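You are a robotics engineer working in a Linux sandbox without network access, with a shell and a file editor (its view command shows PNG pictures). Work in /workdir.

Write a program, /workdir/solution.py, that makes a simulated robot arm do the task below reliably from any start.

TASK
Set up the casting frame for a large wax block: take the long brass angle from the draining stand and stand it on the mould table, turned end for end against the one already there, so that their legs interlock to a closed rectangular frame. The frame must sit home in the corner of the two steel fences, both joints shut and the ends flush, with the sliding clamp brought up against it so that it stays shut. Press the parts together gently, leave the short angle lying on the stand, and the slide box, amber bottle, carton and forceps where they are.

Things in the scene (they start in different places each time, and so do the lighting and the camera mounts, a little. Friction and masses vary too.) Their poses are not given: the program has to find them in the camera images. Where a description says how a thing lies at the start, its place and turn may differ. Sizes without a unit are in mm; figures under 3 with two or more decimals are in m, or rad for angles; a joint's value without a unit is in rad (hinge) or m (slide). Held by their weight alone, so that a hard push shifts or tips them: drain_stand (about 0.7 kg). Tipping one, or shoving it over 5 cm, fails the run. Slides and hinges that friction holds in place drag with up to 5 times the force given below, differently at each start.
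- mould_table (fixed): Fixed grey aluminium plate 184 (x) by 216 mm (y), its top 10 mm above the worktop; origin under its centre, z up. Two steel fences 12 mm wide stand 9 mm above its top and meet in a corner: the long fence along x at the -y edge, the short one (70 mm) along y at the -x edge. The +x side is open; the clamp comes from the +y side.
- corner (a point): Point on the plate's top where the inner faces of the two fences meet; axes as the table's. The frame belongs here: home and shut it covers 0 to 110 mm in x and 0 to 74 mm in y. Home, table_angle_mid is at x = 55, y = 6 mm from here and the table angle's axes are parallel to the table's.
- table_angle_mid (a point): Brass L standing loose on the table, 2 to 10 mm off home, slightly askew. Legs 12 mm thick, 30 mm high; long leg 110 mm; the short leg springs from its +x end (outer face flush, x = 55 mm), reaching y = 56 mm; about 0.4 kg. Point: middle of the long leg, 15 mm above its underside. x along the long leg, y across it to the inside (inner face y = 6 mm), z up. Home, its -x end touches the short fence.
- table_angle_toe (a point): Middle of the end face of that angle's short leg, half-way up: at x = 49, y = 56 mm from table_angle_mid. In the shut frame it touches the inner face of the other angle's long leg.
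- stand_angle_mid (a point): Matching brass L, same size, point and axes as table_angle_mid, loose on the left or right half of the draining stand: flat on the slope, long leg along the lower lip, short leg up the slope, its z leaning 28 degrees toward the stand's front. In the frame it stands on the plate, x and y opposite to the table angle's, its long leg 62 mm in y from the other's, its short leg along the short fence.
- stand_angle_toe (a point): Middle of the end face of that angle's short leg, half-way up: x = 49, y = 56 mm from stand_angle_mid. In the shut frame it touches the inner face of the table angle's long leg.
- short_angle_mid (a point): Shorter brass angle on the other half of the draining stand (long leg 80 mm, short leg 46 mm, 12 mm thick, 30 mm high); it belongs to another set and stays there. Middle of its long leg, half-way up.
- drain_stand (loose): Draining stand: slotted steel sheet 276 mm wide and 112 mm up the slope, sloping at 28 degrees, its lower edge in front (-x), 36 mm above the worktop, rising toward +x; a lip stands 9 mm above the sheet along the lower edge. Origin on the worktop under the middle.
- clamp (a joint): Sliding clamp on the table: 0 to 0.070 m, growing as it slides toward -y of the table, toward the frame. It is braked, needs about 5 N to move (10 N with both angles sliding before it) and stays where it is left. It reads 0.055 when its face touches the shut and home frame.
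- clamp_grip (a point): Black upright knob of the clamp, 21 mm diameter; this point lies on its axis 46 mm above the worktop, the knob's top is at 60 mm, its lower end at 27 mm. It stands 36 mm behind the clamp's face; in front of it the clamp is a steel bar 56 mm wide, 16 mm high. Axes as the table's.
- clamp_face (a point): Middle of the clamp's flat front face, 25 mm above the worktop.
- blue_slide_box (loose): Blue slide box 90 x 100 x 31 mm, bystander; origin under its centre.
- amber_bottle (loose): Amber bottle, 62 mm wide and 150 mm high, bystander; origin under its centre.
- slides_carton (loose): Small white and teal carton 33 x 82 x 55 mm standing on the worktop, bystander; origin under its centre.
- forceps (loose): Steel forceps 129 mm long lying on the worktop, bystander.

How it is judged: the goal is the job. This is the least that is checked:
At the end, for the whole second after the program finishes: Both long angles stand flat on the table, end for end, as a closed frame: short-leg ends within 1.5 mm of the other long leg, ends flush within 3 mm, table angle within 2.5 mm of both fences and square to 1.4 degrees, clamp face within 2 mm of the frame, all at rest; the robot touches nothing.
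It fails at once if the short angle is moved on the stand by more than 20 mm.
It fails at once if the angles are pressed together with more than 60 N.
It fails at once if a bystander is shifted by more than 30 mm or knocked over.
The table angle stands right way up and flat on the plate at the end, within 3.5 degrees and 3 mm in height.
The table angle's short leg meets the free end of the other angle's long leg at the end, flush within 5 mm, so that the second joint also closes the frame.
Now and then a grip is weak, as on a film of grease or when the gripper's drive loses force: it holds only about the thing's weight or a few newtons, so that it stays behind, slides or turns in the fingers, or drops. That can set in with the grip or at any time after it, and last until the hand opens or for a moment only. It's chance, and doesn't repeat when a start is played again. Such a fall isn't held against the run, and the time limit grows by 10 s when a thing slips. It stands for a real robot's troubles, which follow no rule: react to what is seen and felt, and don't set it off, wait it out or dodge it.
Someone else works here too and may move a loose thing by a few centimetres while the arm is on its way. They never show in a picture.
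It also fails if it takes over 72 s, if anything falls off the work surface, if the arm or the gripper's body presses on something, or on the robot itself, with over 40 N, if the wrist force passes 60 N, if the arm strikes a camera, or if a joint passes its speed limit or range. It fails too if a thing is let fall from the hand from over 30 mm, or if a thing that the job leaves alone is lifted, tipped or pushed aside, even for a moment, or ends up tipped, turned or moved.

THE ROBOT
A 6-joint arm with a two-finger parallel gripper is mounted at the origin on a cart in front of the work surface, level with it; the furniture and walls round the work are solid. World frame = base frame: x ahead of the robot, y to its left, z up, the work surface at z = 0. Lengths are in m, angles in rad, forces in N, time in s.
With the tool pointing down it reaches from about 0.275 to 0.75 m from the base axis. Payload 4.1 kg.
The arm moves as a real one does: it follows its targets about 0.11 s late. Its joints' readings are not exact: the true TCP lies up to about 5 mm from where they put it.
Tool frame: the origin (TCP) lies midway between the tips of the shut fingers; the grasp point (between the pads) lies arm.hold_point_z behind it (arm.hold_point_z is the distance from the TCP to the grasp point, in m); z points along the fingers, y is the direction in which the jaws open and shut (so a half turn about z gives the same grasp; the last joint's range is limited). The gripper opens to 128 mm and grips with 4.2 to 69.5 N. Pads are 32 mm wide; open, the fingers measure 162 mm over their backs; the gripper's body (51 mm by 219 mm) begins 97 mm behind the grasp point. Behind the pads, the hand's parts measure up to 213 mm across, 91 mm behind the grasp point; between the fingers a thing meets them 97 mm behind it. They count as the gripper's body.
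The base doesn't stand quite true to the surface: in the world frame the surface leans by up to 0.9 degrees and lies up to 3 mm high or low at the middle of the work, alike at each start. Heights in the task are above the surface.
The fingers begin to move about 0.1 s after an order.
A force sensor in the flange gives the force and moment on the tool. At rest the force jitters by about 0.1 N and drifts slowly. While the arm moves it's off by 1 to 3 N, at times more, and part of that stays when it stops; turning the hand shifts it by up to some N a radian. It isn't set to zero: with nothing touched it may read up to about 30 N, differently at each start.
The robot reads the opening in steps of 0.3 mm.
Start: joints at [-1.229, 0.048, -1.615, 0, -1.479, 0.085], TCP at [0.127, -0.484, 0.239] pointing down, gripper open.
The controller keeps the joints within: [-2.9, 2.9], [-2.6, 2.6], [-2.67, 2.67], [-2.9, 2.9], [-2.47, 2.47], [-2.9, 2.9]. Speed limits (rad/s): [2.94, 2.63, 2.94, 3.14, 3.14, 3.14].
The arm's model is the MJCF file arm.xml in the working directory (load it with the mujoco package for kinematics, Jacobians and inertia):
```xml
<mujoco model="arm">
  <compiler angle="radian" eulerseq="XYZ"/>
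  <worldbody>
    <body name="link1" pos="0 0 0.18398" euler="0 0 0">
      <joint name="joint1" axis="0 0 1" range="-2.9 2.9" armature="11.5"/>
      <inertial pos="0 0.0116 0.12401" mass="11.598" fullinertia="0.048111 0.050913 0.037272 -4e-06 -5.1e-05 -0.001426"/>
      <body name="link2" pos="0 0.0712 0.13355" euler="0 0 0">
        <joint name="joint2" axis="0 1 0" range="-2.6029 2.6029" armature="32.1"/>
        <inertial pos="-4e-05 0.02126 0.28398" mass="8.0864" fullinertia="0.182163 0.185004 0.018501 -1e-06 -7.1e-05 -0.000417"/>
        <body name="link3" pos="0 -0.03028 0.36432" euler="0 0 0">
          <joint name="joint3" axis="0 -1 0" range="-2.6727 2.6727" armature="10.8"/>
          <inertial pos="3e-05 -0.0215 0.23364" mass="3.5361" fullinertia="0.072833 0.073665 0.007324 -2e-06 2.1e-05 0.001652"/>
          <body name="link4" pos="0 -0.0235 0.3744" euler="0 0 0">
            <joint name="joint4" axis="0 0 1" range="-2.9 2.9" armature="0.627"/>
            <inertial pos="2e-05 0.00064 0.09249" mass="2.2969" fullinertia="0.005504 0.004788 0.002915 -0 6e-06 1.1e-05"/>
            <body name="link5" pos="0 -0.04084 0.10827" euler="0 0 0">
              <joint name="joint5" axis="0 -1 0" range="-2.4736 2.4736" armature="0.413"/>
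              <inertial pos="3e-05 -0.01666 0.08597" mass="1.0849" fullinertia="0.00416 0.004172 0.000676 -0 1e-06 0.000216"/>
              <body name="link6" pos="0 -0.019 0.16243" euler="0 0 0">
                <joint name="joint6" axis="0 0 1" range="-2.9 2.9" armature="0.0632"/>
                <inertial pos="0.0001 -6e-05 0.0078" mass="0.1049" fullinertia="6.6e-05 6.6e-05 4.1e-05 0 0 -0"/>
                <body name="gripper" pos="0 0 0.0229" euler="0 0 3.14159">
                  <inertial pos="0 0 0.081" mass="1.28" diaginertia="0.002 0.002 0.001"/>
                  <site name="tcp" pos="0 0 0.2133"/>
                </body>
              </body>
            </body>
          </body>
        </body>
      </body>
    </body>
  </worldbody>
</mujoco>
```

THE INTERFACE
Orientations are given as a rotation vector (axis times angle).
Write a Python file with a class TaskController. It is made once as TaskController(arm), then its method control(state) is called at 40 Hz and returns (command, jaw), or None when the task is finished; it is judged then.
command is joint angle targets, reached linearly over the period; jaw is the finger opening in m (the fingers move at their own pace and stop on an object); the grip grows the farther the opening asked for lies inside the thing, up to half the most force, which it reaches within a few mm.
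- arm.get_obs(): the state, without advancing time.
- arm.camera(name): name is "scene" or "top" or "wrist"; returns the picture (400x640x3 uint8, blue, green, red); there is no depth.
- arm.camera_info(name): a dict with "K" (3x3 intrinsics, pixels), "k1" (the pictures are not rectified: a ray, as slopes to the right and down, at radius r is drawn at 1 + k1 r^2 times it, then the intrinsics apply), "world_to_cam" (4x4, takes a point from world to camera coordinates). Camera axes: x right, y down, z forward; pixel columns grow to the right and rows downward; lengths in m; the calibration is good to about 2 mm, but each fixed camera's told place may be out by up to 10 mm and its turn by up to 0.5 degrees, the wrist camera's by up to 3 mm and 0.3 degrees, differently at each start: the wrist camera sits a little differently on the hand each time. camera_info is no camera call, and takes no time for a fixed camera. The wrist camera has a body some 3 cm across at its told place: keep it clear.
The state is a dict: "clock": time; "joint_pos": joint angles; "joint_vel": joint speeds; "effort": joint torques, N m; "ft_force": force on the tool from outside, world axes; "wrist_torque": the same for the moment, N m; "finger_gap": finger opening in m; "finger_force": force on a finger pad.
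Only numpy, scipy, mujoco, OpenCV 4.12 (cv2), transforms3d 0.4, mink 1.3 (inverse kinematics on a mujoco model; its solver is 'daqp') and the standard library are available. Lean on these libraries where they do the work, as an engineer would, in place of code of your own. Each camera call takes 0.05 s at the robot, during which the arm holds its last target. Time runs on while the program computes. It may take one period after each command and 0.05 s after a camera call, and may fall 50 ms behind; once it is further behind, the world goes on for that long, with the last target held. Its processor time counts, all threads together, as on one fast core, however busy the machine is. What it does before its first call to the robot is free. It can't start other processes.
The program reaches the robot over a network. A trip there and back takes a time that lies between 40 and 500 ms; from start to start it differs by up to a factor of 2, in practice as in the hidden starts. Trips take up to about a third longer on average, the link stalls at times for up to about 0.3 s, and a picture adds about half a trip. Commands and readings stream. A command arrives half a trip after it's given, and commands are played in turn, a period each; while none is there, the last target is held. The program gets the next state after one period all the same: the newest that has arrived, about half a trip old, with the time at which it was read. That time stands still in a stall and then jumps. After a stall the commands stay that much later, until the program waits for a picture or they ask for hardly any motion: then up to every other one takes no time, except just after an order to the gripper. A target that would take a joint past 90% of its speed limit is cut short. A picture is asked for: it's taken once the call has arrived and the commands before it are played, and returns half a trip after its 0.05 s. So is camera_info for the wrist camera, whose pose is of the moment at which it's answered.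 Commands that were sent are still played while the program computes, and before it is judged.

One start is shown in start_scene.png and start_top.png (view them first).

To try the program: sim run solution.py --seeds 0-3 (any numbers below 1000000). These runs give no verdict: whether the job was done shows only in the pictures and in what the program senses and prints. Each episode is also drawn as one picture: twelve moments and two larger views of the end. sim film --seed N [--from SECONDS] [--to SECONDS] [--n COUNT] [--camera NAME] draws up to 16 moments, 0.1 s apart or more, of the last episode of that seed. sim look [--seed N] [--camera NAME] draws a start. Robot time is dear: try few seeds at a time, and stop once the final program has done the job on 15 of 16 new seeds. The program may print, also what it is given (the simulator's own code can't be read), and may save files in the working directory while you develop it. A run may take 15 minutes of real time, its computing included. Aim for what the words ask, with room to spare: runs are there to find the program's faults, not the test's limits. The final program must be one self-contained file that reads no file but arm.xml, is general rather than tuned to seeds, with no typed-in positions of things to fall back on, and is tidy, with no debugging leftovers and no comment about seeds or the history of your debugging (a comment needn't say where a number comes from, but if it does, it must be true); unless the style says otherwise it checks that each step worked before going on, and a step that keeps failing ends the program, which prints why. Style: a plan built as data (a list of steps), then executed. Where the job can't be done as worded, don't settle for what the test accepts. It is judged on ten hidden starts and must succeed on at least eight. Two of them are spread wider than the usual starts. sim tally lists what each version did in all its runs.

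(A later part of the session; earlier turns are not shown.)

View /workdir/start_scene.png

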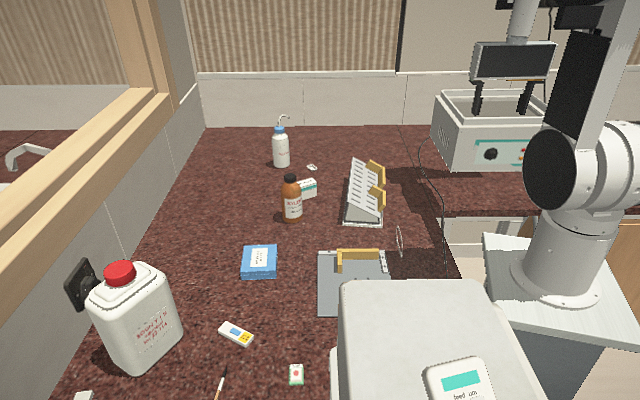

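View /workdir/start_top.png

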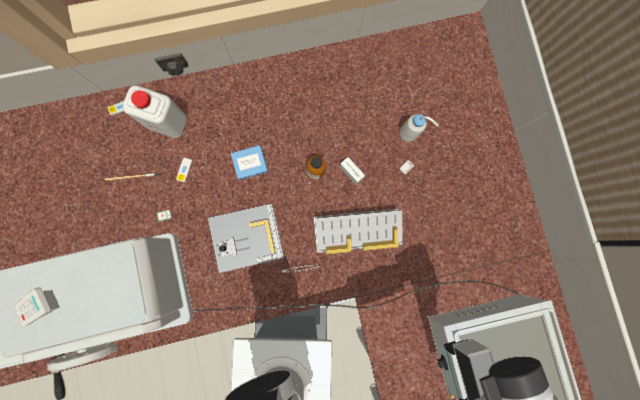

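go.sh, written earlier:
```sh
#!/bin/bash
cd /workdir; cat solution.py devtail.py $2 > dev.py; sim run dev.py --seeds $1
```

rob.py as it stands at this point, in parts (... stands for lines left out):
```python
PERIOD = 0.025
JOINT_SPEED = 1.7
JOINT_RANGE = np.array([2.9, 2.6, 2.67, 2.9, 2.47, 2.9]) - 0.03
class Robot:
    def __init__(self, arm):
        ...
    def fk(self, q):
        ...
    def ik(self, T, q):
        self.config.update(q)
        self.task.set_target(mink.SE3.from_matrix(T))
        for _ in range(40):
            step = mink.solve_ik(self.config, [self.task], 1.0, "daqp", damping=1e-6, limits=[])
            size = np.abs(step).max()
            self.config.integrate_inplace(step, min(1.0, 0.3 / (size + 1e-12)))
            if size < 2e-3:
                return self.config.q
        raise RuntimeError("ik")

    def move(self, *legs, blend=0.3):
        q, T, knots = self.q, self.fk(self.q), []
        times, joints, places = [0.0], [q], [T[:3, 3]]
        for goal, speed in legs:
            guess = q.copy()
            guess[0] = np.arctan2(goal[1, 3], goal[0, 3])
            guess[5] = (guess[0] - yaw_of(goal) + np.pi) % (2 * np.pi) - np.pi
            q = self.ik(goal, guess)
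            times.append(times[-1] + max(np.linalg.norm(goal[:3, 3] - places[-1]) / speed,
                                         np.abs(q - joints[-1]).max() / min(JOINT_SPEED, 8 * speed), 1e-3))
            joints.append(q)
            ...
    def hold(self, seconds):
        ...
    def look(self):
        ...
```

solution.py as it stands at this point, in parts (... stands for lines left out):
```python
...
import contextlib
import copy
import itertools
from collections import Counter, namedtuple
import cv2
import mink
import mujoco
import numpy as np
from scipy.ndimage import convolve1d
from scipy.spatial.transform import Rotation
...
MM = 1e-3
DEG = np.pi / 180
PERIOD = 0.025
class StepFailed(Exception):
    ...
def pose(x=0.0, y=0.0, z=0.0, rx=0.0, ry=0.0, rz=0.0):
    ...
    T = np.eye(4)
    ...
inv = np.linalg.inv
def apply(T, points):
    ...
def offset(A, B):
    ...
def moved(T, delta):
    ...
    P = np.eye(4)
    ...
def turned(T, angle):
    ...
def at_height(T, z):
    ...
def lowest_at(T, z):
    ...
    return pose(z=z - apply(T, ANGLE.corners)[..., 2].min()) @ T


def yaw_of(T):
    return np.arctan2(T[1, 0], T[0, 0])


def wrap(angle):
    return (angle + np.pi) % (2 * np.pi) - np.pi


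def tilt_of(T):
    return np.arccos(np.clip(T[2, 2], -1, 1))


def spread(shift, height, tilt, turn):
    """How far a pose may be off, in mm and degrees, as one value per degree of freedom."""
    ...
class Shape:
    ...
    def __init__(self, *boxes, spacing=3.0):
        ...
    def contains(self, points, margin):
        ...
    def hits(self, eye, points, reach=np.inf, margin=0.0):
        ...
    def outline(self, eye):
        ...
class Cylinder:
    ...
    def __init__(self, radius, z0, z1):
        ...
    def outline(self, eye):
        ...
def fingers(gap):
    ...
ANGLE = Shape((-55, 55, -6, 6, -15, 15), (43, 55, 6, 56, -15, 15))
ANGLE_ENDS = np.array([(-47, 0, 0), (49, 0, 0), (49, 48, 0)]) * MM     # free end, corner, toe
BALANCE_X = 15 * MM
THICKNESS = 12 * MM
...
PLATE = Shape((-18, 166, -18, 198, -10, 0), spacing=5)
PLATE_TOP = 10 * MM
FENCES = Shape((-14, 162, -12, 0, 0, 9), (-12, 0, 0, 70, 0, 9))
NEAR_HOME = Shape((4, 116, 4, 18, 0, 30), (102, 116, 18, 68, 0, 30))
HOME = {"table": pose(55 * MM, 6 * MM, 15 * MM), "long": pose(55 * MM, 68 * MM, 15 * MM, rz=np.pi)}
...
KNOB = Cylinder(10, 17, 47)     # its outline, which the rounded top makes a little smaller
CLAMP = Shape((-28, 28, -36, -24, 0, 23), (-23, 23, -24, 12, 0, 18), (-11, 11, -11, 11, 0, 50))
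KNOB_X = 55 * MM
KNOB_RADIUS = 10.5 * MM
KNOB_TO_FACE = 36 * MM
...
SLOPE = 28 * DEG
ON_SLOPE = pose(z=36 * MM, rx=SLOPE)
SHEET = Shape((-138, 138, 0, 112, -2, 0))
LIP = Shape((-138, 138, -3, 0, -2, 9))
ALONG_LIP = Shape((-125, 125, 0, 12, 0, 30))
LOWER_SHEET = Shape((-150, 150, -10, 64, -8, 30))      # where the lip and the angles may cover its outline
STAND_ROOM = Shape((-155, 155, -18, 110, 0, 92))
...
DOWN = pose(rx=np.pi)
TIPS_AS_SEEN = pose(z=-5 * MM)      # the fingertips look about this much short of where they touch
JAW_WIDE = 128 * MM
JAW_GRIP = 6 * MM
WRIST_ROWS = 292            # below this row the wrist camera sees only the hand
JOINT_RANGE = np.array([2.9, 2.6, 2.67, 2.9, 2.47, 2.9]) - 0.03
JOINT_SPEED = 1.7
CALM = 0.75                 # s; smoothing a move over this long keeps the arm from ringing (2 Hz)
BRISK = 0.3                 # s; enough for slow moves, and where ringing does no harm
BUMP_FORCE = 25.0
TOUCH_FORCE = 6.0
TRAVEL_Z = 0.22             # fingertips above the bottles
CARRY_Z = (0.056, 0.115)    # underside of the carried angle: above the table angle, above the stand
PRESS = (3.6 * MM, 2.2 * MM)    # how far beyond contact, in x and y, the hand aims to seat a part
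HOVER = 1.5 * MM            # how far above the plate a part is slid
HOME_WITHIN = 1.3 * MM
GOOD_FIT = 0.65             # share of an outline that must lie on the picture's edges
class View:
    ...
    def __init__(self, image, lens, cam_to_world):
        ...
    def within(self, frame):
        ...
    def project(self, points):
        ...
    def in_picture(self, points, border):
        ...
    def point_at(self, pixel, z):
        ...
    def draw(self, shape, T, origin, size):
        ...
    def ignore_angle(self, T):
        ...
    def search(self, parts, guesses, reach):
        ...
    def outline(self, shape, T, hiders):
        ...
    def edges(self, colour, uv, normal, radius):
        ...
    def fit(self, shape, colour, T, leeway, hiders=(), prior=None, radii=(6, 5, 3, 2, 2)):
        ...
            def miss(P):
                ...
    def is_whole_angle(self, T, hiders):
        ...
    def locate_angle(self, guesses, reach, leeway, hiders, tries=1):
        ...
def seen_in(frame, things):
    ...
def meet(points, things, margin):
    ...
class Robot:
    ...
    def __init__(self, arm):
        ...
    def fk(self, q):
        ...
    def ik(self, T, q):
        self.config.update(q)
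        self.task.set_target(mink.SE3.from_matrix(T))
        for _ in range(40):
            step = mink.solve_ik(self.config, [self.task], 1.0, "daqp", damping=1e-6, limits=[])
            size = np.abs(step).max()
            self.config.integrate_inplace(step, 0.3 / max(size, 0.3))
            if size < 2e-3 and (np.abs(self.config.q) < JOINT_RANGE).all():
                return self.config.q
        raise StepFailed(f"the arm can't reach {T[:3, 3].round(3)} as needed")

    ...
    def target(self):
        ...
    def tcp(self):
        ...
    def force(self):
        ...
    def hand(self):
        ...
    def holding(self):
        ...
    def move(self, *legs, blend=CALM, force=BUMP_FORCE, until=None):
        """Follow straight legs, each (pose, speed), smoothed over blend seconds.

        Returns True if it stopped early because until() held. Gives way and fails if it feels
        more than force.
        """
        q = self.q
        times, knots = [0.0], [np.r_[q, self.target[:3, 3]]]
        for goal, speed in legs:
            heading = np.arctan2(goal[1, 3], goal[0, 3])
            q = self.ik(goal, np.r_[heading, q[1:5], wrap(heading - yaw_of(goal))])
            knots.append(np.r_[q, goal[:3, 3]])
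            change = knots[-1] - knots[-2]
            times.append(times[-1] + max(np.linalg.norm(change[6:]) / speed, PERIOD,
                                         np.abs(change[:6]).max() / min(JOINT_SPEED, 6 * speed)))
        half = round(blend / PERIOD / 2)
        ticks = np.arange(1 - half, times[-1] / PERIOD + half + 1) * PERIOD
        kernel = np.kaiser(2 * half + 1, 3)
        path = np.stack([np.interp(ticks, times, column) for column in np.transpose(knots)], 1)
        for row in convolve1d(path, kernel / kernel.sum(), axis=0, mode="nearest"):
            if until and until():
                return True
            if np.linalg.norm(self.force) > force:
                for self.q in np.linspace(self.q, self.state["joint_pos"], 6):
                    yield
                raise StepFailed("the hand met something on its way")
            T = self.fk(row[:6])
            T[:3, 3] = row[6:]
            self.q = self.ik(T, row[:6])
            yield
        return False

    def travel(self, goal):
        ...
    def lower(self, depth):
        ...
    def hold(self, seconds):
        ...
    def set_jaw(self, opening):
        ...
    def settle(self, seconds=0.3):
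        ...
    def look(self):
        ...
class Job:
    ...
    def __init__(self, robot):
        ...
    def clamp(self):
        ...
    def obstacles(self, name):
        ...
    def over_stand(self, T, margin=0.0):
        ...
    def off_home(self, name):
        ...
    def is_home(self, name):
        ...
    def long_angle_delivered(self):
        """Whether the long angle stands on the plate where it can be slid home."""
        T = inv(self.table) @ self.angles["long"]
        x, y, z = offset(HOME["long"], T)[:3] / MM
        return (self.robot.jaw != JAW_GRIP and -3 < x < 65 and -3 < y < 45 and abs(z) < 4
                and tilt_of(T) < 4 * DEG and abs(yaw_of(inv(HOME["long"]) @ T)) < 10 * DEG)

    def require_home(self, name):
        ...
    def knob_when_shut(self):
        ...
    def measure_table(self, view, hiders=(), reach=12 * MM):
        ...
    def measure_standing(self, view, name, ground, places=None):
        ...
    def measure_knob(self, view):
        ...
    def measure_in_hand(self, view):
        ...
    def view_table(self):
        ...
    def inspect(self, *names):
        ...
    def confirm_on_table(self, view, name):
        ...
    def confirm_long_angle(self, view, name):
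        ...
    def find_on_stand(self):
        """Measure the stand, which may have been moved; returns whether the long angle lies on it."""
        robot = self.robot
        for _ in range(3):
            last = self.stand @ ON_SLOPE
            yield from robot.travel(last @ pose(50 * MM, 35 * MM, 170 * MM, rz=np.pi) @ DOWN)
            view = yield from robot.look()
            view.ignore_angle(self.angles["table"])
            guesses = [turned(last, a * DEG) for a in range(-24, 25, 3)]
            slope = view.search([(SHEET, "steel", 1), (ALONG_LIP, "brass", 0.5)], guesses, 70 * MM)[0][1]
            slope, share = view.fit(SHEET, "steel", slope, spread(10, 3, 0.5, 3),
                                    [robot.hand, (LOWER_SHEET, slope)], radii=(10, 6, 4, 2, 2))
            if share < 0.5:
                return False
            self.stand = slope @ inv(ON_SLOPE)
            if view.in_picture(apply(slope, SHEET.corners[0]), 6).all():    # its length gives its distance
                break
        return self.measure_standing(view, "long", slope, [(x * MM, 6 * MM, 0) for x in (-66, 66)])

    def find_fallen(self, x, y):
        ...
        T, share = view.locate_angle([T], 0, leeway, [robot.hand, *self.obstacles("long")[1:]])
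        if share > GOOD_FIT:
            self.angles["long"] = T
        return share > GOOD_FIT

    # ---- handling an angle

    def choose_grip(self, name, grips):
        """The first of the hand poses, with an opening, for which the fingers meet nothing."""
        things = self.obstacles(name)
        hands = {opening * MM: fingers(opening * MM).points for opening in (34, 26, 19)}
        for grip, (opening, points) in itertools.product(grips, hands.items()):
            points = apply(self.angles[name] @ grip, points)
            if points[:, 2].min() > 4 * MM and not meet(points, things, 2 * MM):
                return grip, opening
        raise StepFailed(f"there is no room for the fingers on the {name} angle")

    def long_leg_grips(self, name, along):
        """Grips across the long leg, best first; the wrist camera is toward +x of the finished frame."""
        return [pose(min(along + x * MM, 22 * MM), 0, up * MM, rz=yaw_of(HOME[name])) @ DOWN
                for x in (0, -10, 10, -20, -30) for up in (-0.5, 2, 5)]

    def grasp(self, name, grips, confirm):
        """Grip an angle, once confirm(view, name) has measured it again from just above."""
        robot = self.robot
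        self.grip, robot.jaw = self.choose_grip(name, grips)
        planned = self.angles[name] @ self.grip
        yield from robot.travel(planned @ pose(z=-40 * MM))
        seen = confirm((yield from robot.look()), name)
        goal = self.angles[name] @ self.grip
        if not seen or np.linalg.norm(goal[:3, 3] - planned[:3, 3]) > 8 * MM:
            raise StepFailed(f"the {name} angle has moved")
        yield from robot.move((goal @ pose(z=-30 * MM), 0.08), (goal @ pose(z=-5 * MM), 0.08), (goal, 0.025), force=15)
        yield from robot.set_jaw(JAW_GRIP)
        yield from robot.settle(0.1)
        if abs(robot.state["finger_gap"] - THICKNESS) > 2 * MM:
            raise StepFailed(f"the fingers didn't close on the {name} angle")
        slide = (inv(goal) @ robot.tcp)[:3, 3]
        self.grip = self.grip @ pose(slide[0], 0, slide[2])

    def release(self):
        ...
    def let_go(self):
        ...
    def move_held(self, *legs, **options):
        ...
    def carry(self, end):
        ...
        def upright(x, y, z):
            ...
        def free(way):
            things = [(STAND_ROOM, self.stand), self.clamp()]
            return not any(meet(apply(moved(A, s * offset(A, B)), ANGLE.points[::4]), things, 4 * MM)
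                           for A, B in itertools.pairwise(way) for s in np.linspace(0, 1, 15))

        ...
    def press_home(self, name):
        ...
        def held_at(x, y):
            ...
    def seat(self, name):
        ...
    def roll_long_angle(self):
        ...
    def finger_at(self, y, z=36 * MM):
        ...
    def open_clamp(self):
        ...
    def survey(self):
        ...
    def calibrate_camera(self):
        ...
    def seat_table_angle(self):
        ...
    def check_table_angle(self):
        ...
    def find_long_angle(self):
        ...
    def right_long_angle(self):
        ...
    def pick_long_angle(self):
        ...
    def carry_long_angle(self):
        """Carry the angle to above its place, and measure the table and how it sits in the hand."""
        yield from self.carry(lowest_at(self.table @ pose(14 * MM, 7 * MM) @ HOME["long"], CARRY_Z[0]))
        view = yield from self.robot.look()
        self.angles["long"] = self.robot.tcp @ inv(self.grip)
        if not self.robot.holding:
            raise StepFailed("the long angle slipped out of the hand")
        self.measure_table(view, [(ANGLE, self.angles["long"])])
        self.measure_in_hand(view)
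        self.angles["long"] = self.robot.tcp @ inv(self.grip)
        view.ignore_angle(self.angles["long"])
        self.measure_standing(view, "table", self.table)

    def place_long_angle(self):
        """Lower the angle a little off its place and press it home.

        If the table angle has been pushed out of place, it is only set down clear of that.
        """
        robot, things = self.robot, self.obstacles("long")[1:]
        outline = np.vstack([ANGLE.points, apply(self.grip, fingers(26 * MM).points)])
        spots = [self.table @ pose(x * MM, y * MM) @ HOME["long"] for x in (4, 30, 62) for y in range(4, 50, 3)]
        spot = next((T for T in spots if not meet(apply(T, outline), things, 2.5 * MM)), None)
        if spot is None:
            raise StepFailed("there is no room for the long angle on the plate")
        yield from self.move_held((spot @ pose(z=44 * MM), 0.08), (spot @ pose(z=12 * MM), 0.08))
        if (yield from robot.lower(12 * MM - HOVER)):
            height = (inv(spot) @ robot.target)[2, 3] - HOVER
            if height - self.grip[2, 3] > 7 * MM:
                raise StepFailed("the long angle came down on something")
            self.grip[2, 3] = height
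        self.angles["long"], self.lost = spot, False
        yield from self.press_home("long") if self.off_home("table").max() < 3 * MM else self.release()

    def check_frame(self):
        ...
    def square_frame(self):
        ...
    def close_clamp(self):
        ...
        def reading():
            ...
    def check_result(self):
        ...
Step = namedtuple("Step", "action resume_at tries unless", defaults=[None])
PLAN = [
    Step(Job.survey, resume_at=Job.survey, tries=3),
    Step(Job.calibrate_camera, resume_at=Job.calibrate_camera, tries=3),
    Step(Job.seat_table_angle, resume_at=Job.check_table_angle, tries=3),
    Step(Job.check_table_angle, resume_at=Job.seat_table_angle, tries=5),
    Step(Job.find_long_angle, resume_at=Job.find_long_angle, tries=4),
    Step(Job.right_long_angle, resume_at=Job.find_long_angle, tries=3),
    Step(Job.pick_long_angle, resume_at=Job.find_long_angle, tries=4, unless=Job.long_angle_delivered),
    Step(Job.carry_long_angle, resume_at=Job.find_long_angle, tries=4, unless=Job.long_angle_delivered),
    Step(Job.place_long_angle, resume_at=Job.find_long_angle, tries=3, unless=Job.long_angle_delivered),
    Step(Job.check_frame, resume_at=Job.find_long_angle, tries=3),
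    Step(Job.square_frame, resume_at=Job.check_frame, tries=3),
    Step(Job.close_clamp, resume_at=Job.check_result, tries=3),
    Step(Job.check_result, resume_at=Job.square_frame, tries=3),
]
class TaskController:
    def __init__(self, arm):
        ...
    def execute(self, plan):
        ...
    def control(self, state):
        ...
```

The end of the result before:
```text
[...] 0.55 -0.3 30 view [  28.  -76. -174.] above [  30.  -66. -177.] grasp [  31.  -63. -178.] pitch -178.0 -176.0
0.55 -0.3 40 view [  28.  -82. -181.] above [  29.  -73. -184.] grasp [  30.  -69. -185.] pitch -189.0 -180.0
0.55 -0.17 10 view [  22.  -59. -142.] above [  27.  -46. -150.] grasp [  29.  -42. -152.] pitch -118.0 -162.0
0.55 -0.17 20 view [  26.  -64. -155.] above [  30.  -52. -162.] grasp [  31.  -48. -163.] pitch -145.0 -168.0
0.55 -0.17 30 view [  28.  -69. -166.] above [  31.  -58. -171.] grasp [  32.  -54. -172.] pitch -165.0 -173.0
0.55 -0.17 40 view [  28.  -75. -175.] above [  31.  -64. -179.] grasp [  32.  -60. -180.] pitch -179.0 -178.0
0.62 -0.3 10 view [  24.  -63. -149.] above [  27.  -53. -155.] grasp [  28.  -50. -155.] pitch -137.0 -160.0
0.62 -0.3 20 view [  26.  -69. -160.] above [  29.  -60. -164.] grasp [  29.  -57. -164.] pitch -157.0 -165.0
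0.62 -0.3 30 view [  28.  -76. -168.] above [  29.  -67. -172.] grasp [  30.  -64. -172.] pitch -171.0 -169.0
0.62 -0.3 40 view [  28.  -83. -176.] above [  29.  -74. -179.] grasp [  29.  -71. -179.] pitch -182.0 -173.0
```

```bash
cd /workdir; python - <<'E'
s=open('solution.py').read()
def rep(a,b,n=1):
    global s
    assert s.count(a)==n,(a,s.count(a)); s=s.replace(a,b)
def cut(a,b,new=''):
    global s
    i=s.index(a); j=s.index(b,i); s=s[:i]+new+s[j:]
cut("def wrap(angle):","def tilt_of",'''def heading_of(T):
    return np.arctan2(T[1, 3], T[0, 3])


def wrist_turn(T):
    """Angle of the last joint for a hand pose; exact if the hand points straight down."""
    return (heading_of(T) - yaw_of(T) + np.pi) % (2 * np.pi) - np.pi


''')
rep('''            if size < 2e-3 and (np.abs(self.config.q) < JOINT_RANGE).all():
                return self.config.q
        raise StepFailed(f"the arm can't reach {T[:3, 3].round(3)} as needed")
''','''            if size < 2e-3:
                break
        if size >= 2e-3 or (np.abs(self.config.q) > JOINT_RANGE).any():
            raise StepFailed(f"the arm can't reach {T[:3, 3].round(3)} as needed")
        return self.config.q

    def joints_for(self, T):
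        return self.ik(T, np.r_[heading_of(T), self.q[1:5], wrist_turn(T)])

    def reaches(self, T):
        try:
            return abs(self.joints_for(T)[5]) < JOINT_RANGE[5] - 3 * DEG
        except StepFailed:
            return False
''')
rep('''        q = self.q
        times, knots = [0.0], [np.r_[q, self.target[:3, 3]]]
        for goal, speed in legs:
            heading = np.arctan2(goal[1, 3], goal[0, 3])
            q = self.ik(goal, np.r_[heading, q[1:5], wrap(heading - yaw_of(goal))])
            knots.append(np.r_[q, goal[:3, 3]])
''','''        times, knots = [0.0], [np.r_[self.q, self.target[:3, 3]]]
        for goal, speed in legs:
            knots.append(np.r_[self.joints_for(goal), goal[:3, 3]])
''')
rep('''            yield from robot.travel(last @ pose(50 * MM, 35 * MM, 170 * MM, rz=np.pi) @ DOWN)
''','''            usual, reverse = (last @ pose(y=35 * MM, rz=a) @ pose(-50 * MM, 0, 170 * MM) @ DOWN for a in (np.pi, 0))
            yield from robot.travel(usual if robot.reaches(usual) else reverse)
''')
cut("    def choose_grip(self","    def grasp(self",'''    def choose_grip(self, name, grips):
        """The first of the hand poses, with an opening, that is in reach and leaves the fingers room."""
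        things = self.obstacles(name)
        hands = {opening * MM: fingers(opening * MM).points for opening in (34, 26, 19)}
        for grip, (opening, points) in itertools.product(grips, hands.items()):
            hand = self.angles[name] @ grip
            points = apply(hand, points)
            if points[:, 2].min() > 4 * MM and self.robot.reaches(hand) and not meet(points, things, 2 * MM):
                return grip, opening
        raise StepFailed(f"the hand can't get at the {name} angle")

    def long_leg_grips(self, name, along):
        """Grips across the long leg, best first. The reversed ones are for the wrist's limited range."""
        return [pose(min(along + x * MM, 22 * MM), 0, up * MM, rz=yaw_of(HOME[name]) + reverse) @ DOWN
                for reverse in (0, np.pi) for x in (0, -10, 10, -20, -30) for up in (-0.5, 2, 5)]

    def delivery_turn(self):
        """How far askew the gripped long angle must be set down for the wrist to stay in range."""
        for turn in np.array([0, 8, -8, 16, -16, 24, -24]) * DEG:
            places = [self.table @ pose(x * MM, y * MM) @ HOME["long"] for x, y in ((0, 0), (60, 0), (0, 40))]
            if all(self.robot.reaches(turned(T, turn) @ self.grip) for T in places):
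                return turn
        raise StepFailed("the arm can't bring the long angle to its place")

''')
rep('''            return not any(meet(apply(moved(A, s * offset(A, B)), ANGLE.points[::4]), things, 4 * MM)
                           for A, B in itertools.pairwise(way) for s in np.linspace(0, 1, 15))
''','''            for A, B in itertools.pairwise(T @ self.grip for T in way):
                swing = heading_of(B) - wrist_turn(B) - heading_of(A) + wrist_turn(A)
                for delta in np.linspace(0, np.r_[offset(A, B)[:3], 0, 0, swing], 25):
                    if meet(apply(moved(A, delta) @ inv(self.grip), ANGLE.points[::4]), things, 4 * MM):
                        return False
            return True
''')
rep('''        yield from self.carry(lowest_at(self.table @ pose(14 * MM, 7 * MM) @ HOME["long"], CARRY_Z[0]))''',
'''        above = turned(self.table @ pose(14 * MM, 7 * MM) @ HOME["long"], self.delivery_turn())
        yield from self.carry(lowest_at(above, CARRY_Z[0]))''')
rep('''        If the table angle has been pushed out of place, it is only set down clear of that.
''','''        If it has to be askew, or the table angle is out of place, it is only set down for now.
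''')
rep('''        robot, things = self.robot, self.obstacles("long")[1:]
''','''        robot, things, turn = self.robot, self.obstacles("long")[1:], self.delivery_turn()
''')
rep('''        spots = [self.table @ pose(x * MM, y * MM) @ HOME["long"] for x in (4, 30, 62) for y in range(4, 50, 3)]
''','''        spots = (turned(self.table @ pose(x * MM, y * MM) @ HOME["long"], turn)
                 for x in (4, 15, 30, 45, 60) for y in range(4, 41, 3))
''')
rep('''        yield from self.press_home("long") if self.off_home("table").max() < 3 * MM else self.release()
''','''        ready = turn == 0 and self.off_home("table").max() < 3 * MM
        yield from self.press_home("long") if ready else self.release()
''')
rep("abs(yaw_of(inv(HOME[\"long\"]) @ T)) < 10 * DEG","abs(yaw_of(inv(HOME[\"long\"]) @ T)) < 20 * DEG")
open('solution.py','w').write(s)
E
./go.sh 18 moved.py; ./go.sh 26,28,29,36
```

```text
seed 18: stopped at 36.98 s: the arm or the gripper's body pressed on something with over 40 N (gripper body/arm wrist3 on microtome_c1) (36.98 s, 1.08 s of it while the program computed)
  peaks (forces smoothed over 0.04 s; joint_speed as a share of its limit): {'wrist_N': 39.75, 'joint_speed': 0.54}
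  printed:
      log /workdir/d/r_63205960020.pkl
      [3.9] calibrate_camera fingers [-0.68 -0.37 -5.34  0.08] table [549.53 152.95  10.57  -0.32  -0.07 -14.94] A [65.22 10.11  0.45] knob 160.2 f0.71 p1.00 k1.00 a0.99
      [12.3] find_long_angle B [ 521.63 -324.44   54.11   27.98    0.12  -78.72] on sheet [90.62  5.62 15.05 -0.19] stand moved [-9.23 -5.78  2.29  1.47] s0.83 a0.66 a0.46 a1.00 a1.00
      [14.5] pick_long_angle B [ 537.   -349.89   54.08   27.98    0.12  -78.72] on sheet [90.62  5.62 15.05 -0.19] stand moved [18.5   4.94  2.25  1.47] a0.38
    14.5 s, pick_long_angle: the long angle has moved.
      [18.5] find_long_angle B [ 521.31 -326.29   55.16   27.95    0.05  -78.69] on sheet [66.66  5.88 14.85 -0.03] stand moved [16.52 -5.93  3.32  1.34] s1.00 a0.95 a0.50
      [24.1] pick_long_angle B [ 522.23 -323.22   55.1    27.95    0.1   -78.49] on sheet [63.83  7.18 14.1   0.12] stand moved [16.52 -5.93  3.32  1.34] a0.93
      [30.6] carry_long_angle inhand [-15.17   0.41   0.28   0.04  -0.06 179.94] p0.99 a0.76 a0.54 a0.97 a1.00
    31.8 s, place_long_angle: the hand met something on its way.
      [35.8] find_long_angle B [627.51 216.8   31.01  90.31  16.99 161.35] on sheet [-444.92  180.57 -105.85 -118.82] stand moved [16.52 -5.93  3.32  1.34] a0.91 a0.91 a0.76 a0.91 a0.73 a0.57 a0.91 a0.77 a0.64 a1.00
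seed 18 drawn, picture: /workdir/pics/film_29_18.png
1 run
seed 26: ran (49.11 s, 0.85 s of it while the program computed)
  peaks (forces smoothed over 0.04 s; joint_speed as a share of its limit): {'wrist_N': 18.7, 'joint_speed': 0.59}
  printed:
      log /workdir/d/r_7332911028.pkl
      [3.5] calibrate_camera fingers [-1.32 -1.51 -4.6   0.02] table [428.6  104.61  10.43  -0.27   0.18   6.58] A [64.1   9.96 -1.33] knob 159.1 f0.68 p1.00 k1.00 a1.00
      [11.3] check_table_angle A [55.66  6.3   0.19] p1.00 k1.00 a1.00
      [13.6] find_long_angle B [ 451.66 -239.95   54.73   27.98    0.07  -73.67] on sheet [69.34  6.08 14.9  -0.07] stand moved [ 6.96  4.59  2.77 -3.6 ] s1.00 a0.94 a0.64
      [17.7] pick_long_angle B [ 452.37 -239.68   54.62   27.97    0.12  -73.5 ] on sheet [69.28  6.7  14.45  0.06] stand moved [ 6.96  4.59  2.77 -3.6 ] a0.95
      [24.4] carry_long_angle inhand [-15.41   0.65   0.25   0.02  -0.12 179.88] p1.00 a0.98 a0.66 a0.66 a0.66
      [31.5] check_frame A [55.32  6.16  0.05] B [69.5  78.03 -8.09] knob 159.4 p1.00 k1.00 a1.00 a1.00
    Seating the long angle again, [15.9 18.3] mm off home.
      [47.7] check_result A [55.42  5.97  0.04] B [54.97 68.19 -0.05] knob 110.8 p1.00 k1.00 a1.00 a0.96
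    47.7 s: the frame is home, shut and clamped.
seed 28: ran (49.71 s, 0.87 s of it while the program computed)
  peaks (forces smoothed over 0.04 s; joint_speed as a share of its limit): {'wrist_N': 24.87, 'joint_speed': 0.54}
  printed:
      log /workdir/d/r_7331927108.pkl
      [3.6] calibrate_camera fingers [ 2.46 -1.87 -2.44  0.07] table [507.74 127.88  10.48  -0.45  -0.28 -16.59] A [58.54  9.23  2.13] knob 159.4 f0.76 p1.00 k1.00 a1.00
      [11.2] check_table_angle A [55.14  5.82  0.2 ] p1.00 k1.00 a1.00
      [13.5] find_long_angle B [ 459.75 -262.95   54.62   27.91    0.05  -66.39] on sheet [90.2   5.81 14.92 -0.09] stand moved [-5.97 -9.93  2.73  3.7 ] s0.83 a0.65 a0.51 a0.88 a0.88
      [17.7] pick_long_angle B [ 460.49 -261.47   54.53   27.92    0.11  -66.17] on sheet [89.14  6.89 14.25  0.07] stand moved [-5.97 -9.93  2.73  3.7 ] a1.00
      [24.2] carry_long_angle inhand [ -15.36    0.6     0.37    0.02   -0.1  -179.97] p0.98 a1.00 a0.94
      [32.6] check_frame A [55.19  5.97  0.19] B [55.73 69.29  0.26] knob 159.3 p1.00 k1.00 a1.00 a0.97
    Seating the long angle again, [1.  1.5] mm off home.
      [48.3] check_result A [55.35  5.78  0.18] B [55.04 67.97 -0.03] knob 110.2 p0.99 k1.00 a1.00 a0.97
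    48.3 s: the frame is home, shut and clamped.
seed 29: ran (39.53 s, 0.71 s of it while the program computed)
  peaks (forces smoothed over 0.04 s; joint_speed as a share of its limit): {'wrist_N': 21.05, 'joint_speed': 0.55}
  printed:
      log /workdir/d/r_7296401248.pkl
      [3.5] calibrate_camera fingers [-0.67 -0.42 -4.85 -0.21] table [551.37  78.    10.72  -0.28   0.04  -8.65] A [59.31  7.92 -0.27] knob 165.8 f0.75 p1.00 k1.00 a1.00
      [11.0] check_table_angle A [55.32  6.34  0.25] p0.99 k1.00 a1.00
      [14.3] find_long_angle B [ 525.7  -184.64   55.6    27.99   -0.1   -76.96] on sheet [-69.69   6.25  14.84   0.1 ] stand moved [10.8  -1.97  3.6   2.97] s0.99 a1.00 a0.53
      [18.1] pick_long_angle B [ 526.47 -184.61   54.94   27.89   -0.09  -77.09] on sheet [-69.55   6.61  13.91  -0.03] stand moved [10.8  -1.97  3.6   2.97] a0.97
      [22.8] carry_long_angle inhand [15.14  0.38  0.28  0.09  0.04 -0.19] p0.96 a0.97 a1.00
      [29.4] check_frame A [55.24  5.84 -0.01] B [54.98 68.26  0.16] knob 165.5 p1.00 k1.00 a1.00 a1.00
      [38.1] check_result A [55.12  5.99 -0.08] B [55.07 68.21 -0.08] knob 110.8 p1.00 k1.00 a1.00 a0.92
    38.1 s: the frame is home, shut and clamped.
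seed 36: ran (43.48 s, 0.74 s of it while the program computed)
  peaks (forces smoothed over 0.04 s; joint_speed as a share of its limit): {'wrist_N': 18.2, 'joint_speed': 0.54}
  printed:
      log /workdir/d/r_7371846465.pkl
      [3.8] calibrate_camera fingers [ 1.46  0.36 -2.14 -0.04] table [535.65 167.14   9.97  -0.34  -0.12  -3.9 ] A [62.93  9.82  1.69] knob 163.0 f0.82 p1.00 k1.00 a1.00
      [11.7] check_table_angle A [55.28  5.85  0.31] p1.00 k1.00 a1.00
      [14.1] find_long_angle B [ 584.92 -236.22   54.27   27.94    0.03  -65.25] on sheet [69.65  5.83 14.95 -0.13] stand moved [-0.38  2.42  2.31 -5.13] s1.00 a0.96 a0.66
      [18.1] pick_long_angle B [ 585.15 -235.08   54.23   27.94    0.08  -65.09] on sheet [68.71  6.42 14.59 -0.02] stand moved [-0.38  2.42  2.31 -5.13] a1.00
      [24.6] carry_long_angle inhand [-15.54   0.58   0.29   0.    -0.1  179.98] p1.00 a1.00 a0.96
      [33.2] check_frame A [54.93  6.09  0.06] B [54.77 68.56 -0.05] knob 163.1 p1.00 k1.00 a1.00 a0.87
      [42.1] check_result A [54.89  5.92 -0.05] B [54.8  68.13 -0.07] knob 110.5 p1.00 k1.00 a1.00 a0.87
    42.1 s: the frame is home, shut and clamped.
seed 26 drawn, picture: /workdir/pics/film_33_26.png
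seed 28 drawn, picture: /workdir/pics/film_33_28.png
seed 29 drawn, picture: /workdir/pics/film_33_29.png
seed 36 drawn, picture: /workdir/pics/film_33_36.png
4 run
```

```bash
cd /workdir && wc -l solution.py && sed -n 1,520p solution.py
```

```bash
cd /workdir && sed -n 520,1100p solution.py
```

```bash
cd /workdir && cat go.sh devtail.py moved.py drop.py sheet.py trace_.py ld.py; sim tally
```

```text
1047 solution.py
"""Set up the casting frame: seat the table angle, add the long angle from the stand, clamp them.

The job is the list PLAN at the end of the file. Each step is a generator that yields once per
control period and raises StepFailed if its check fails; the plan then resumes at the step named
for that case.

Things are found by laying their known outlines on the pictures: roughly in the top camera, finely
in the wrist camera. The arm gives way by about 1 mm per 4 N, so parts are pressed home by aiming a
little beyond the measured contact. That bounds the force however slow the network is.
"""
import contextlib
import copy
import itertools
from collections import Counter, namedtuple

import cv2
import mink
import mujoco
import numpy as np
from scipy.ndimage import convolve1d
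from scipy.spatial.transform import Rotation

cv2.setNumThreads(1)

MM = 1e-3
DEG = np.pi / 180
PERIOD = 0.025


class StepFailed(Exception):
    """A step's check failed; the message says why."""


# ------------------------------------------------------------------ geometry

def pose(x=0.0, y=0.0, z=0.0, rx=0.0, ry=0.0, rz=0.0):
    """4x4 transform: turned about x, then y, then z, then shifted."""
    T = np.eye(4)
    T[:3, :3] = Rotation.from_euler("xyz", [rx, ry, rz]).as_matrix()
    T[:3, 3] = x, y, z
    return T


inv = np.linalg.inv


def apply(T, points):
    return np.asarray(points) @ T[:3, :3].T + T[:3, 3]


def offset(A, B):
    """Shift and rotation vector, in world axes, that lead from pose A to pose B."""
    return np.r_[B[:3, 3] - A[:3, 3], Rotation.from_matrix(B[:3, :3] @ A[:3, :3].T).as_rotvec()]


def moved(T, delta):
    """Pose T after a shift and a turn about its origin, both in world axes."""
    P = np.eye(4)
    P[:3, :3] = Rotation.from_rotvec(delta[3:]).as_matrix() @ T[:3, :3]
    P[:3, 3] = T[:3, 3] + delta[:3]
    return P


def turned(T, angle):
    return moved(T, np.r_[np.zeros(5), angle])


def at_height(T, z):
    return pose(z=z - T[2, 3]) @ T


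def lowest_at(T, z):
    """The angle's pose T, raised or lowered until its lowest corner is at height z."""
    return pose(z=z - apply(T, ANGLE.corners)[..., 2].min()) @ T


def yaw_of(T):
    return np.arctan2(T[1, 0], T[0, 0])


def heading_of(T):
    return np.arctan2(T[1, 3], T[0, 3])


def wrist_turn(T):
    """Angle of the last joint for a hand pose; exact if the hand points straight down."""
    return (heading_of(T) - yaw_of(T) + np.pi) % (2 * np.pi) - np.pi


def tilt_of(T):
    return np.arccos(np.clip(T[2, 2], -1, 1))


def spread(shift, height, tilt, turn):
    """How far a pose may be off, in mm and degrees, as one value per degree of freedom."""
    return np.r_[shift * MM, shift * MM, height * MM, tilt * DEG, tilt * DEG, turn * DEG]


class Shape:
    """Union of boxes, each given as (x0, x1, y0, y1, z0, z1) in mm, with points along its edges."""

    def __init__(self, *boxes, spacing=3.0):
        self.boxes = np.array(boxes, float).reshape(-1, 3, 2) * MM
        self.corners = np.array([list(itertools.product(*box)) for box in self.boxes])
        unit, edges = np.eye(3), []
        for box, k, i, j in itertools.product(self.boxes, range(3), (0, 1), (0, 1)):
            a, b = (k + 1) % 3, (k + 2) % 3
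            count = max(7, int((box[k, 1] - box[k, 0]) / MM / spacing))
            for s in np.linspace(*box[k], count + 1)[1:-1]:
                point = s * unit[k] + box[a, i] * unit[a] + box[b, j] * unit[b]
                edges.append((point, unit[k], (2 * i - 1) * unit[a], (2 * j - 1) * unit[b]))
        self.points, self.along, self.face_a, self.face_b = np.array(edges).transpose(1, 0, 2)

    def contains(self, points, margin):
        """Whether any of the points lies within margin of the shape."""
        p = points[:, None]
        return ((p > self.boxes[..., 0] - margin) & (p < self.boxes[..., 1] + margin)).all(2).any()

    def hits(self, eye, points, reach=np.inf, margin=0.0):
        """Which rays from eye through points meet the shape within reach (1 = at the point)."""
        rays = points - eye
        rays[np.abs(rays) < 1e-9] = 1e-9
        t = (self.boxes + (-margin, margin) - eye[:, None])[None] / rays[:, None, :, None]
        near, far = t.min(3).max(2), t.max(3).min(2)
        return ((near < far) & (far > 0) & (near < reach)).any(1)

    def outline(self, eye):
        """Points on the outline seen from eye, their tangents, and directions away from the shape."""
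        sight = eye - self.points
        on = ((sight * self.face_a).sum(1) > 0) != ((sight * self.face_b).sum(1) > 0)
        points, along = self.points[on], self.along[on]
        out = np.cross(along, sight[on])
        side = np.sign((out * (self.face_a + self.face_b)[on]).sum(1))
        out *= (side / np.linalg.norm(out, axis=1))[:, None]
        free = ~self.hits(eye, points + 1.5 * MM * out)
        return points[free], along[free], out[free]


class Cylinder:
    """Upright cylinder, sizes in mm, that can be looked for like a Shape."""

    def __init__(self, radius, z0, z1):
        a = np.arange(0, 360, 6) * DEG
        self.out = np.c_[np.cos(a), np.sin(a), 0 * a]
        self.rims = [(radius * self.out + (0, 0, z)) * MM for z in (z0, z1)]
        self.corners = np.vstack(self.rims)[None]

    def outline(self, eye):
        """As seen from above: the near half of the lower rim and the far half of the upper one."""
        near = ((eye - self.rims[0]) * self.out).sum(1) > 0
        return np.where(near[:, None], *self.rims), np.cross(self.out, (0, 0, 1)), self.out


def fingers(gap):
    """The two fingers in the tool frame: a pad and a back each."""
    h = gap / MM / 2
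    return Shape((-15, 15, h, h + 9, -54, 0), (-16, 16, h + 9, h + 15.5, -88, 0),
                 (-15, 15, -h - 9, -h, -54, 0), (-16, 16, -h - 15.5, -h - 9, -88, 0))


# The angles, about the middle of the long leg.
ANGLE = Shape((-55, 55, -6, 6, -15, 15), (43, 55, 6, 56, -15, 15))
ANGLE_ENDS = np.array([(-47, 0, 0), (49, 0, 0), (49, 48, 0)]) * MM     # free end, corner, toe
BALANCE_X = 15 * MM
THICKNESS = 12 * MM

# The mould table, about the corner of its fences.
PLATE = Shape((-18, 166, -18, 198, -10, 0), spacing=5)
PLATE_TOP = 10 * MM
FENCES = Shape((-14, 162, -12, 0, 0, 9), (-12, 0, 0, 70, 0, 9))
NEAR_HOME = Shape((4, 116, 4, 18, 0, 30), (102, 116, 18, 68, 0, 30))
HOME = {"table": pose(55 * MM, 6 * MM, 15 * MM), "long": pose(55 * MM, 68 * MM, 15 * MM, rz=np.pi)}

# The clamp, about the point of the plate under its knob.
KNOB = Cylinder(10, 17, 47)     # its outline, which the rounded top makes a little smaller
CLAMP = Shape((-28, 28, -36, -24, 0, 23), (-23, 23, -24, 12, 0, 18), (-11, 11, -11, 11, 0, 50))
KNOB_X = 55 * MM
KNOB_RADIUS = 10.5 * MM
KNOB_TO_FACE = 36 * MM

# The stand, about the point of the worktop under the middle of its lip, x along the lip.
SLOPE = 28 * DEG
ON_SLOPE = pose(z=36 * MM, rx=SLOPE)
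SHEET = Shape((-138, 138, 0, 112, -2, 0))
LIP = Shape((-138, 138, -3, 0, -2, 9))
ALONG_LIP = Shape((-125, 125, 0, 12, 0, 30))
LOWER_SHEET = Shape((-150, 150, -10, 64, -8, 30))      # where the lip and the angles may cover its outline
STAND_ROOM = Shape((-155, 155, -18, 110, 0, 92))

# The hand.
DOWN = pose(rx=np.pi)
TIPS_AS_SEEN = pose(z=-5 * MM)      # the fingertips look about this much short of where they touch
JAW_WIDE = 128 * MM
JAW_GRIP = 6 * MM
WRIST_ROWS = 292            # below this row the wrist camera sees only the hand
JOINT_RANGE = np.array([2.9, 2.6, 2.67, 2.9, 2.47, 2.9]) - 0.03
JOINT_SPEED = 1.7
CALM = 0.75                 # s; smoothing a move over this long keeps the arm from ringing (2 Hz)
BRISK = 0.3                 # s; enough for slow moves, and where ringing does no harm
BUMP_FORCE = 25.0
TOUCH_FORCE = 6.0

TRAVEL_Z = 0.22             # fingertips above the bottles
CARRY_Z = (0.056, 0.115)    # underside of the carried angle: above the table angle, above the stand
PRESS = (3.6 * MM, 2.2 * MM)    # how far beyond contact, in x and y, the hand aims to seat a part
HOVER = 1.5 * MM            # how far above the plate a part is slid
HOME_WITHIN = 1.3 * MM
GOOD_FIT = 0.65             # share of an outline that must lie on the picture's edges


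# ------------------------------------------------------------------ vision

class View:
    """A picture and its camera model."""

    def __init__(self, image, lens, cam_to_world):
        self.K, self.k1, self.cam = lens["K"], lens["k1"], cam_to_world
        b, g, r = cv2.split(image.astype(np.float32))
        self.size = np.array(b.shape[::-1])
        self.contrast = {"brass": 120 * (g - b) / (g + 20), "steel": b, "black": g - 2 * r}
        yellow = g - b > np.where(g > 245, 20, 0.22 * (g + 10))     # glare leaves brass only a tint
        self.mask = {
            "brass": np.float32(yellow & (g > 0.72 * r) & (g > 45)),
            "steel": np.float32((np.abs(r - b) < 0.2 * r) & (np.abs(r - g) < 0.13 * r) & (b > 50)),
            "black": np.clip(1.5 - r / 70, 0, 1),
        }
        self.near_brass = cv2.dilate(self.mask["brass"], np.ones((9, 9), np.uint8))

    def within(self, frame):
        """The same picture, with poses taken in the given frame in place of the world's."""
        view = copy.copy(self)
        view.cam = inv(frame) @ self.cam
        return view

    def project(self, points):
        p = (points - self.cam[:3, 3]) @ self.cam[:3, :3]
        s = p[..., :2] / np.maximum(p[..., 2:], 0.02)
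        s = s * (1 + self.k1 * np.minimum((s * s).sum(-1, keepdims=True), 4))
        return s * np.diag(self.K)[:2] + self.K[:2, 2]

    def in_picture(self, points, border):
        uv = self.project(points)
        return (uv > border).all(1) & (uv < self.size - 1 - border).all(1)

    def point_at(self, pixel, z):
        """World point at height z that is drawn at pixel."""
        drawn = slope = (pixel - self.K[:2, 2]) / np.diag(self.K)[:2]
        for _ in range(3):
            slope = drawn / (1 + self.k1 * slope @ slope)
        ray = self.cam[:3, :3] @ np.r_[slope, 1]
        return self.cam[:3, 3] + ray * (z - self.cam[2, 3]) / ray[2]

    def draw(self, shape, T, origin, size):
        """Silhouette of a shape within the window of the picture that has this origin and size."""
        canvas = np.zeros(size[::-1], np.uint8)
        for corners in self.project(apply(T, shape.corners)) - origin:
            cv2.fillConvexPoly(canvas, cv2.convexHull(np.int32(corners * 16)), 1, shift=4)
        return canvas

    def ignore_angle(self, T):
        """Keep searches from finding the angle that is known to be at T."""
        known = cv2.dilate(self.draw(ANGLE, T, 0, self.size), np.ones((3, 3), np.uint8))
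        self.mask["brass"][known > 0] = 0

    def search(self, parts, guesses, reach):
        """Slide each guessed pose level by up to reach; returns (score, pose) pairs, best first.

        parts: the (shape, colour, weight) that make up the thing.
        """
        found = []
        for T in guesses:
            middle = apply(T, parts[0][0].corners.mean((0, 1)))
            scale = self.K[0, 0] / abs(self.cam[:3, 2] @ (middle - self.cam[:3, 3]))
            rim, slack = int(np.clip(12 * MM * scale, 3, 12)), int(reach * scale)
            uv = np.vstack([self.project(apply(T, shape.corners)).reshape(-1, 2) for shape, _, _ in parts])
            origin = np.int32(uv.min(0)) - rim - 1
            size = np.int32(uv.max(0)) + rim + 2 - origin
            score = 0
            for shape, colour, weight in parts:
                inside = self.draw(shape, T, origin, size)
                ring = cv2.dilate(inside, np.ones((2 * rim + 1,) * 2, np.uint8)) - inside
                kernel = np.float32(inside / inside.sum() - ring / ring.sum())
                area = cv2.warpAffine(self.mask[colour], np.c_[np.eye(2), slack - origin],
                                      (size + 2 * slack).tolist(), flags=cv2.INTER_NEAREST)
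                score = score + weight * cv2.matchTemplate(area, kernel, cv2.TM_CCORR)
            _, best, _, at = cv2.minMaxLoc(score)
            shift = self.point_at(self.project(middle) + at - slack, middle[2]) - middle
            found.append((best, pose(*shift) @ T))
        return sorted(found, key=lambda item: -item[0])

    def outline(self, shape, T, hiders):
        """Visible outline of a shape at pose T: points in its own axes, pixels, outward normals, weights.

        A hider of the same shape counts even from behind, as brass on brass shows no edge.
        """
        eye = self.cam[:3, 3]
        points, along, out = shape.outline(apply(inv(T), eye))
        uv = self.project(apply(T, points))
        tangent = self.project(apply(T, points + MM * along)) - uv
        outward = self.project(apply(T, points + MM * out)) - uv
        length = np.linalg.norm(tangent, axis=1) + 1e-9
        normal = tangent[:, ::-1] * (1, -1) / length[:, None]
        normal *= np.sign((normal * outward).sum(1, keepdims=True))
        keep = self.in_picture(apply(T, points), 3)
        for (other, place), side in itertools.product(hiders, (-1.5 * MM, 1.5 * MM)):
            beside = apply(inv(place) @ T, points + side * out)
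            keep &= ~other.hits(apply(inv(place), eye), beside, np.inf if other is shape else 0.995)
        return points[keep], uv[keep], normal[keep], length[keep] / length.max()

    def edges(self, colour, uv, normal, radius):
        """Distance along each normal to where the colour ends, and whether that edge is clear."""
        steps = np.arange(-radius - 2, radius + 2.1, 0.5)
        line = uv[:, None] + steps[:, None] * normal[:, None]
        beside = (normal[:, ::-1] * (1, -1))[:, None]
        profile = np.mean([cv2.remap(self.contrast[colour], np.float32(line + k * beside), None,
                                     cv2.INTER_LINEAR, borderMode=cv2.BORDER_REPLICATE)
                           for k in (-1, 0, 1)], axis=0)
        drop = profile[:, :-2] - profile[:, 2:]
        peak = 3 + np.argmax(drop[:, 3:-3] * (1 - 0.4 * (steps[4:-4] / radius) ** 2), axis=1)
        around = peak[:, None] + np.arange(-3, 4)
        drop = np.take_along_axis(drop, around, 1)
        weight = np.maximum(drop - 0.25 * drop[:, 3:4], 1e-6)
        return (weight * steps[1:-1][around]).sum(1) / weight.sum(1), drop[:, 3] > 10

    def fit(self, shape, colour, T, leeway, hiders=(), prior=None, radii=(6, 5, 3, 2, 2)):
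        """Pose near T that lays the outline on the picture's edges, and the share of it that fits.

        leeway: the spread of the pose about prior (or T). hiders: (shape, pose) that may cover it.
        """
        prior = T if prior is None else prior
        for radius in radii:
            points, uv, normal, weight = self.outline(shape, T, hiders)
            if len(points) < 20:
                return T, 0.0
            distance, clear = self.edges(colour, uv, normal, radius)
            target = uv + distance[:, None] * normal

            def miss(P):
                return ((self.project(apply(P, points)) - target) * normal).sum(1)

            error = miss(T)
            J = np.stack([miss(moved(T, 1e-4 * e)) - error for e in np.eye(6)], 1) / 1e-4 * leeway
            drift, step = offset(prior, T) / leeway, np.zeros(6)
            for scale in np.geomspace(radius, max(0.5, radius / 4), 4):
                w = weight * clear / (1 + ((error + J @ step) / scale) ** 2) ** 2
                step = -np.linalg.solve(J.T * w @ J + np.eye(6), J.T @ (w * error) + drift)
            T = moved(T, step * leeway)
        return T, np.average(clear & (np.abs(miss(T)) < 1.0), weights=weight)

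    def is_whole_angle(self, T, hiders):
        """Whether all ends of a long angle at T that are in sight are brass; the short angle's aren't."""
        ends = apply(T, ANGLE_ENDS)
        in_sight = self.in_picture(ends, 0)
        for shape, place in hiders:
            in_sight &= ~shape.hits(apply(inv(place), self.cam[:3, 3]), apply(inv(place), ends), 1, 3 * MM)
        u, v = np.int32(self.project(ends[in_sight]).round()).T
        return in_sight.any() and self.near_brass[v, u].all()

    def locate_angle(self, guesses, reach, leeway, hiders, tries=1):
        """Search for a long angle and fit the likeliest poses; returns the best and its share that fits."""
        parts, fits = [(ANGLE, "brass", 1)], []
        for _, T in self.search(parts, guesses, reach)[:tries]:
            T, share = self.fit(ANGLE, "brass", T, leeway, hiders)
            fits.append((T, share * self.is_whole_angle(T, hiders)))
        return max(fits, key=lambda fit: fit[1] + self.search(parts, [fit[0]], 0)[0][0])


def seen_in(frame, things):
    return [(shape, inv(frame) @ T) for shape, T in things]


def meet(points, things, margin):
    return any(shape.contains(apply(inv(T), points), margin) for shape, T in things)


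# ------------------------------------------------------------------ motion

class Robot:
    """Holds the commands (q, jaw) and the newest state. Its motions are generators."""

    def __init__(self, arm):
        self.config = mink.Configuration(mujoco.MjModel.from_xml_path("arm.xml"))
        self.task = mink.FrameTask("tcp", "site", position_cost=1.0, orientation_cost=0.3)
        self.arm = arm
        self.state = arm.get_obs()
        self.q = np.array(self.state["joint_pos"])
        self.jaw = JAW_WIDE
        self.tare = self.state["ft_force"]
        self.lens = arm.camera_info("wrist")
        self.mount = inv(self.target) @ inv(self.lens["world_to_cam"])

    def fk(self, q):
        self.config.update(q)
        return self.config.get_transform_frame_to_world("tcp", "site").as_matrix()

    def ik(self, T, q):
        self.config.update(q)
        self.task.set_target(mink.SE3.from_matrix(T))
        for _ in range(40):
            step = mink.solve_ik(self.config, [self.task], 1.0, "daqp", damping=1e-6, limits=[])
            size = np.abs(step).max()
            self.config.integrate_inplace(step, 0.3 / max(size, 0.3))
            if size < 2e-3:
                break
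        if size >= 2e-3 or (np.abs(self.config.q) > JOINT_RANGE).any():
            raise StepFailed(f"the arm can't reach {T[:3, 3].round(3)} as needed")
        return self.config.q

    def joints_for(self, T):
        return self.ik(T, np.r_[heading_of(T), self.q[1:5], wrist_turn(T)])

    def reaches(self, T):
        try:
            return abs(self.joints_for(T)[5]) < JOINT_RANGE[5] - 3 * DEG
        except StepFailed:
            return False

    @property
    def target(self):
        return self.fk(self.q)

    @property
    def tcp(self):
        return self.fk(self.state["joint_pos"])

    @property
    def force(self):
        """Force on the hand, over what it felt when it last stood free."""
        return self.state["ft_force"] - self.tare

    @property
    def hand(self):
        """The fingers as a (shape, pose)."""
        return fingers(self.state["finger_gap"]), self.tcp

    @property
    def holding(self):
        return self.jaw == JAW_GRIP and self.state["finger_gap"] > 0.75 * THICKNESS

    def move(self, *legs, blend=CALM, force=BUMP_FORCE, until=None):
        """Follow straight legs, each (pose, speed), smoothed over blend seconds.

        Returns True if it stopped early because until() held. Gives way and fails if it feels
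        more than force.
        """
        times, knots = [0.0], [np.r_[self.q, self.target[:3, 3]]]
        for goal, speed in legs:
            knots.append(np.r_[self.joints_for(goal), goal[:3, 3]])
            change = knots[-1] - knots[-2]
            times.append(times[-1] + max(np.linalg.norm(change[6:]) / speed, PERIOD,
                                         np.abs(change[:6]).max() / min(JOINT_SPEED, 6 * speed)))
        half = round(blend / PERIOD / 2)
        ticks = np.arange(1 - half, times[-1] / PERIOD + half + 1) * PERIOD
        kernel = np.kaiser(2 * half + 1, 3)
        path = np.stack([np.interp(ticks, times, column) for column in np.transpose(knots)], 1)
        for row in convolve1d(path, kernel / kernel.sum(), axis=0, mode="nearest"):
            if until and until():
                return True
            if np.linalg.norm(self.force) > force:
                for self.q in np.linspace(self.q, self.state["joint_pos"], 6):
                    yield
                raise StepFailed("the hand met something on its way")
            T = self.fk(row[:6])
            T[:3, 3] = row[6:]
            self.q = self.ik(T, row[:6])
            yield
        return False

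    def travel(self, goal):
        """Go to goal, by way of the travel height unless it is near."""
        here = self.target
        near = np.linalg.norm(goal[:2, 3] - here[:2, 3]) < 0.12
        top = max(here[2, 3], goal[2, 3]) if near else max(TRAVEL_Z, here[2, 3] + 0.03)
        yield from self.move((at_height(here, top), 0.35), (at_height(goal, min(top, TRAVEL_Z)), 0.5), (goal, 0.3))

    def lower(self, depth):
        """Creep down by depth, or until the hand meets something; returns whether it did."""
        before = self.force[2]
        met = yield from self.move((pose(z=-depth) @ self.target, 0.009), blend=BRISK,
                                   until=lambda: self.force[2] - before > TOUCH_FORCE)
        if met:
            self.q = self.ik(at_height(self.target, self.tcp[2, 3] + HOVER), self.q)
            yield from self.settle()
        return met

    def hold(self, seconds):
        for _ in range(round(seconds / PERIOD)):
            yield

    def set_jaw(self, opening):
        """Order an opening and wait for as long as the fingers take to get there."""
        seconds = 0.2 + abs(opening - self.state["finger_gap"]) / 0.18
        self.jaw = opening
        yield from self.hold(seconds)

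    def settle(self, seconds=0.3):
        """Wait until the state shows the outcome of all commands given so far."""
        yield from self.hold(seconds)
        self.arm.camera_info("wrist")
        self.state = self.arm.get_obs()

    def look(self):
        """A wrist picture taken with the arm at rest. The hand is free then, so its force is tared."""
        for _ in range(3):
            yield from self.hold(0.25)
            image = self.arm.camera("wrist")
            self.state = self.arm.get_obs()
            if np.abs(self.state["joint_vel"]).max() < 0.02:
                break
        self.tare = self.state["ft_force"]
        return View(image[:WRIST_ROWS], self.lens, self.tcp @ self.mount)


# ------------------------------------------------------------------ the job

class Job:
    """What is known of the scene, and the steps of the plan."""

    def __init__(self, robot):
        self.robot = robot
```

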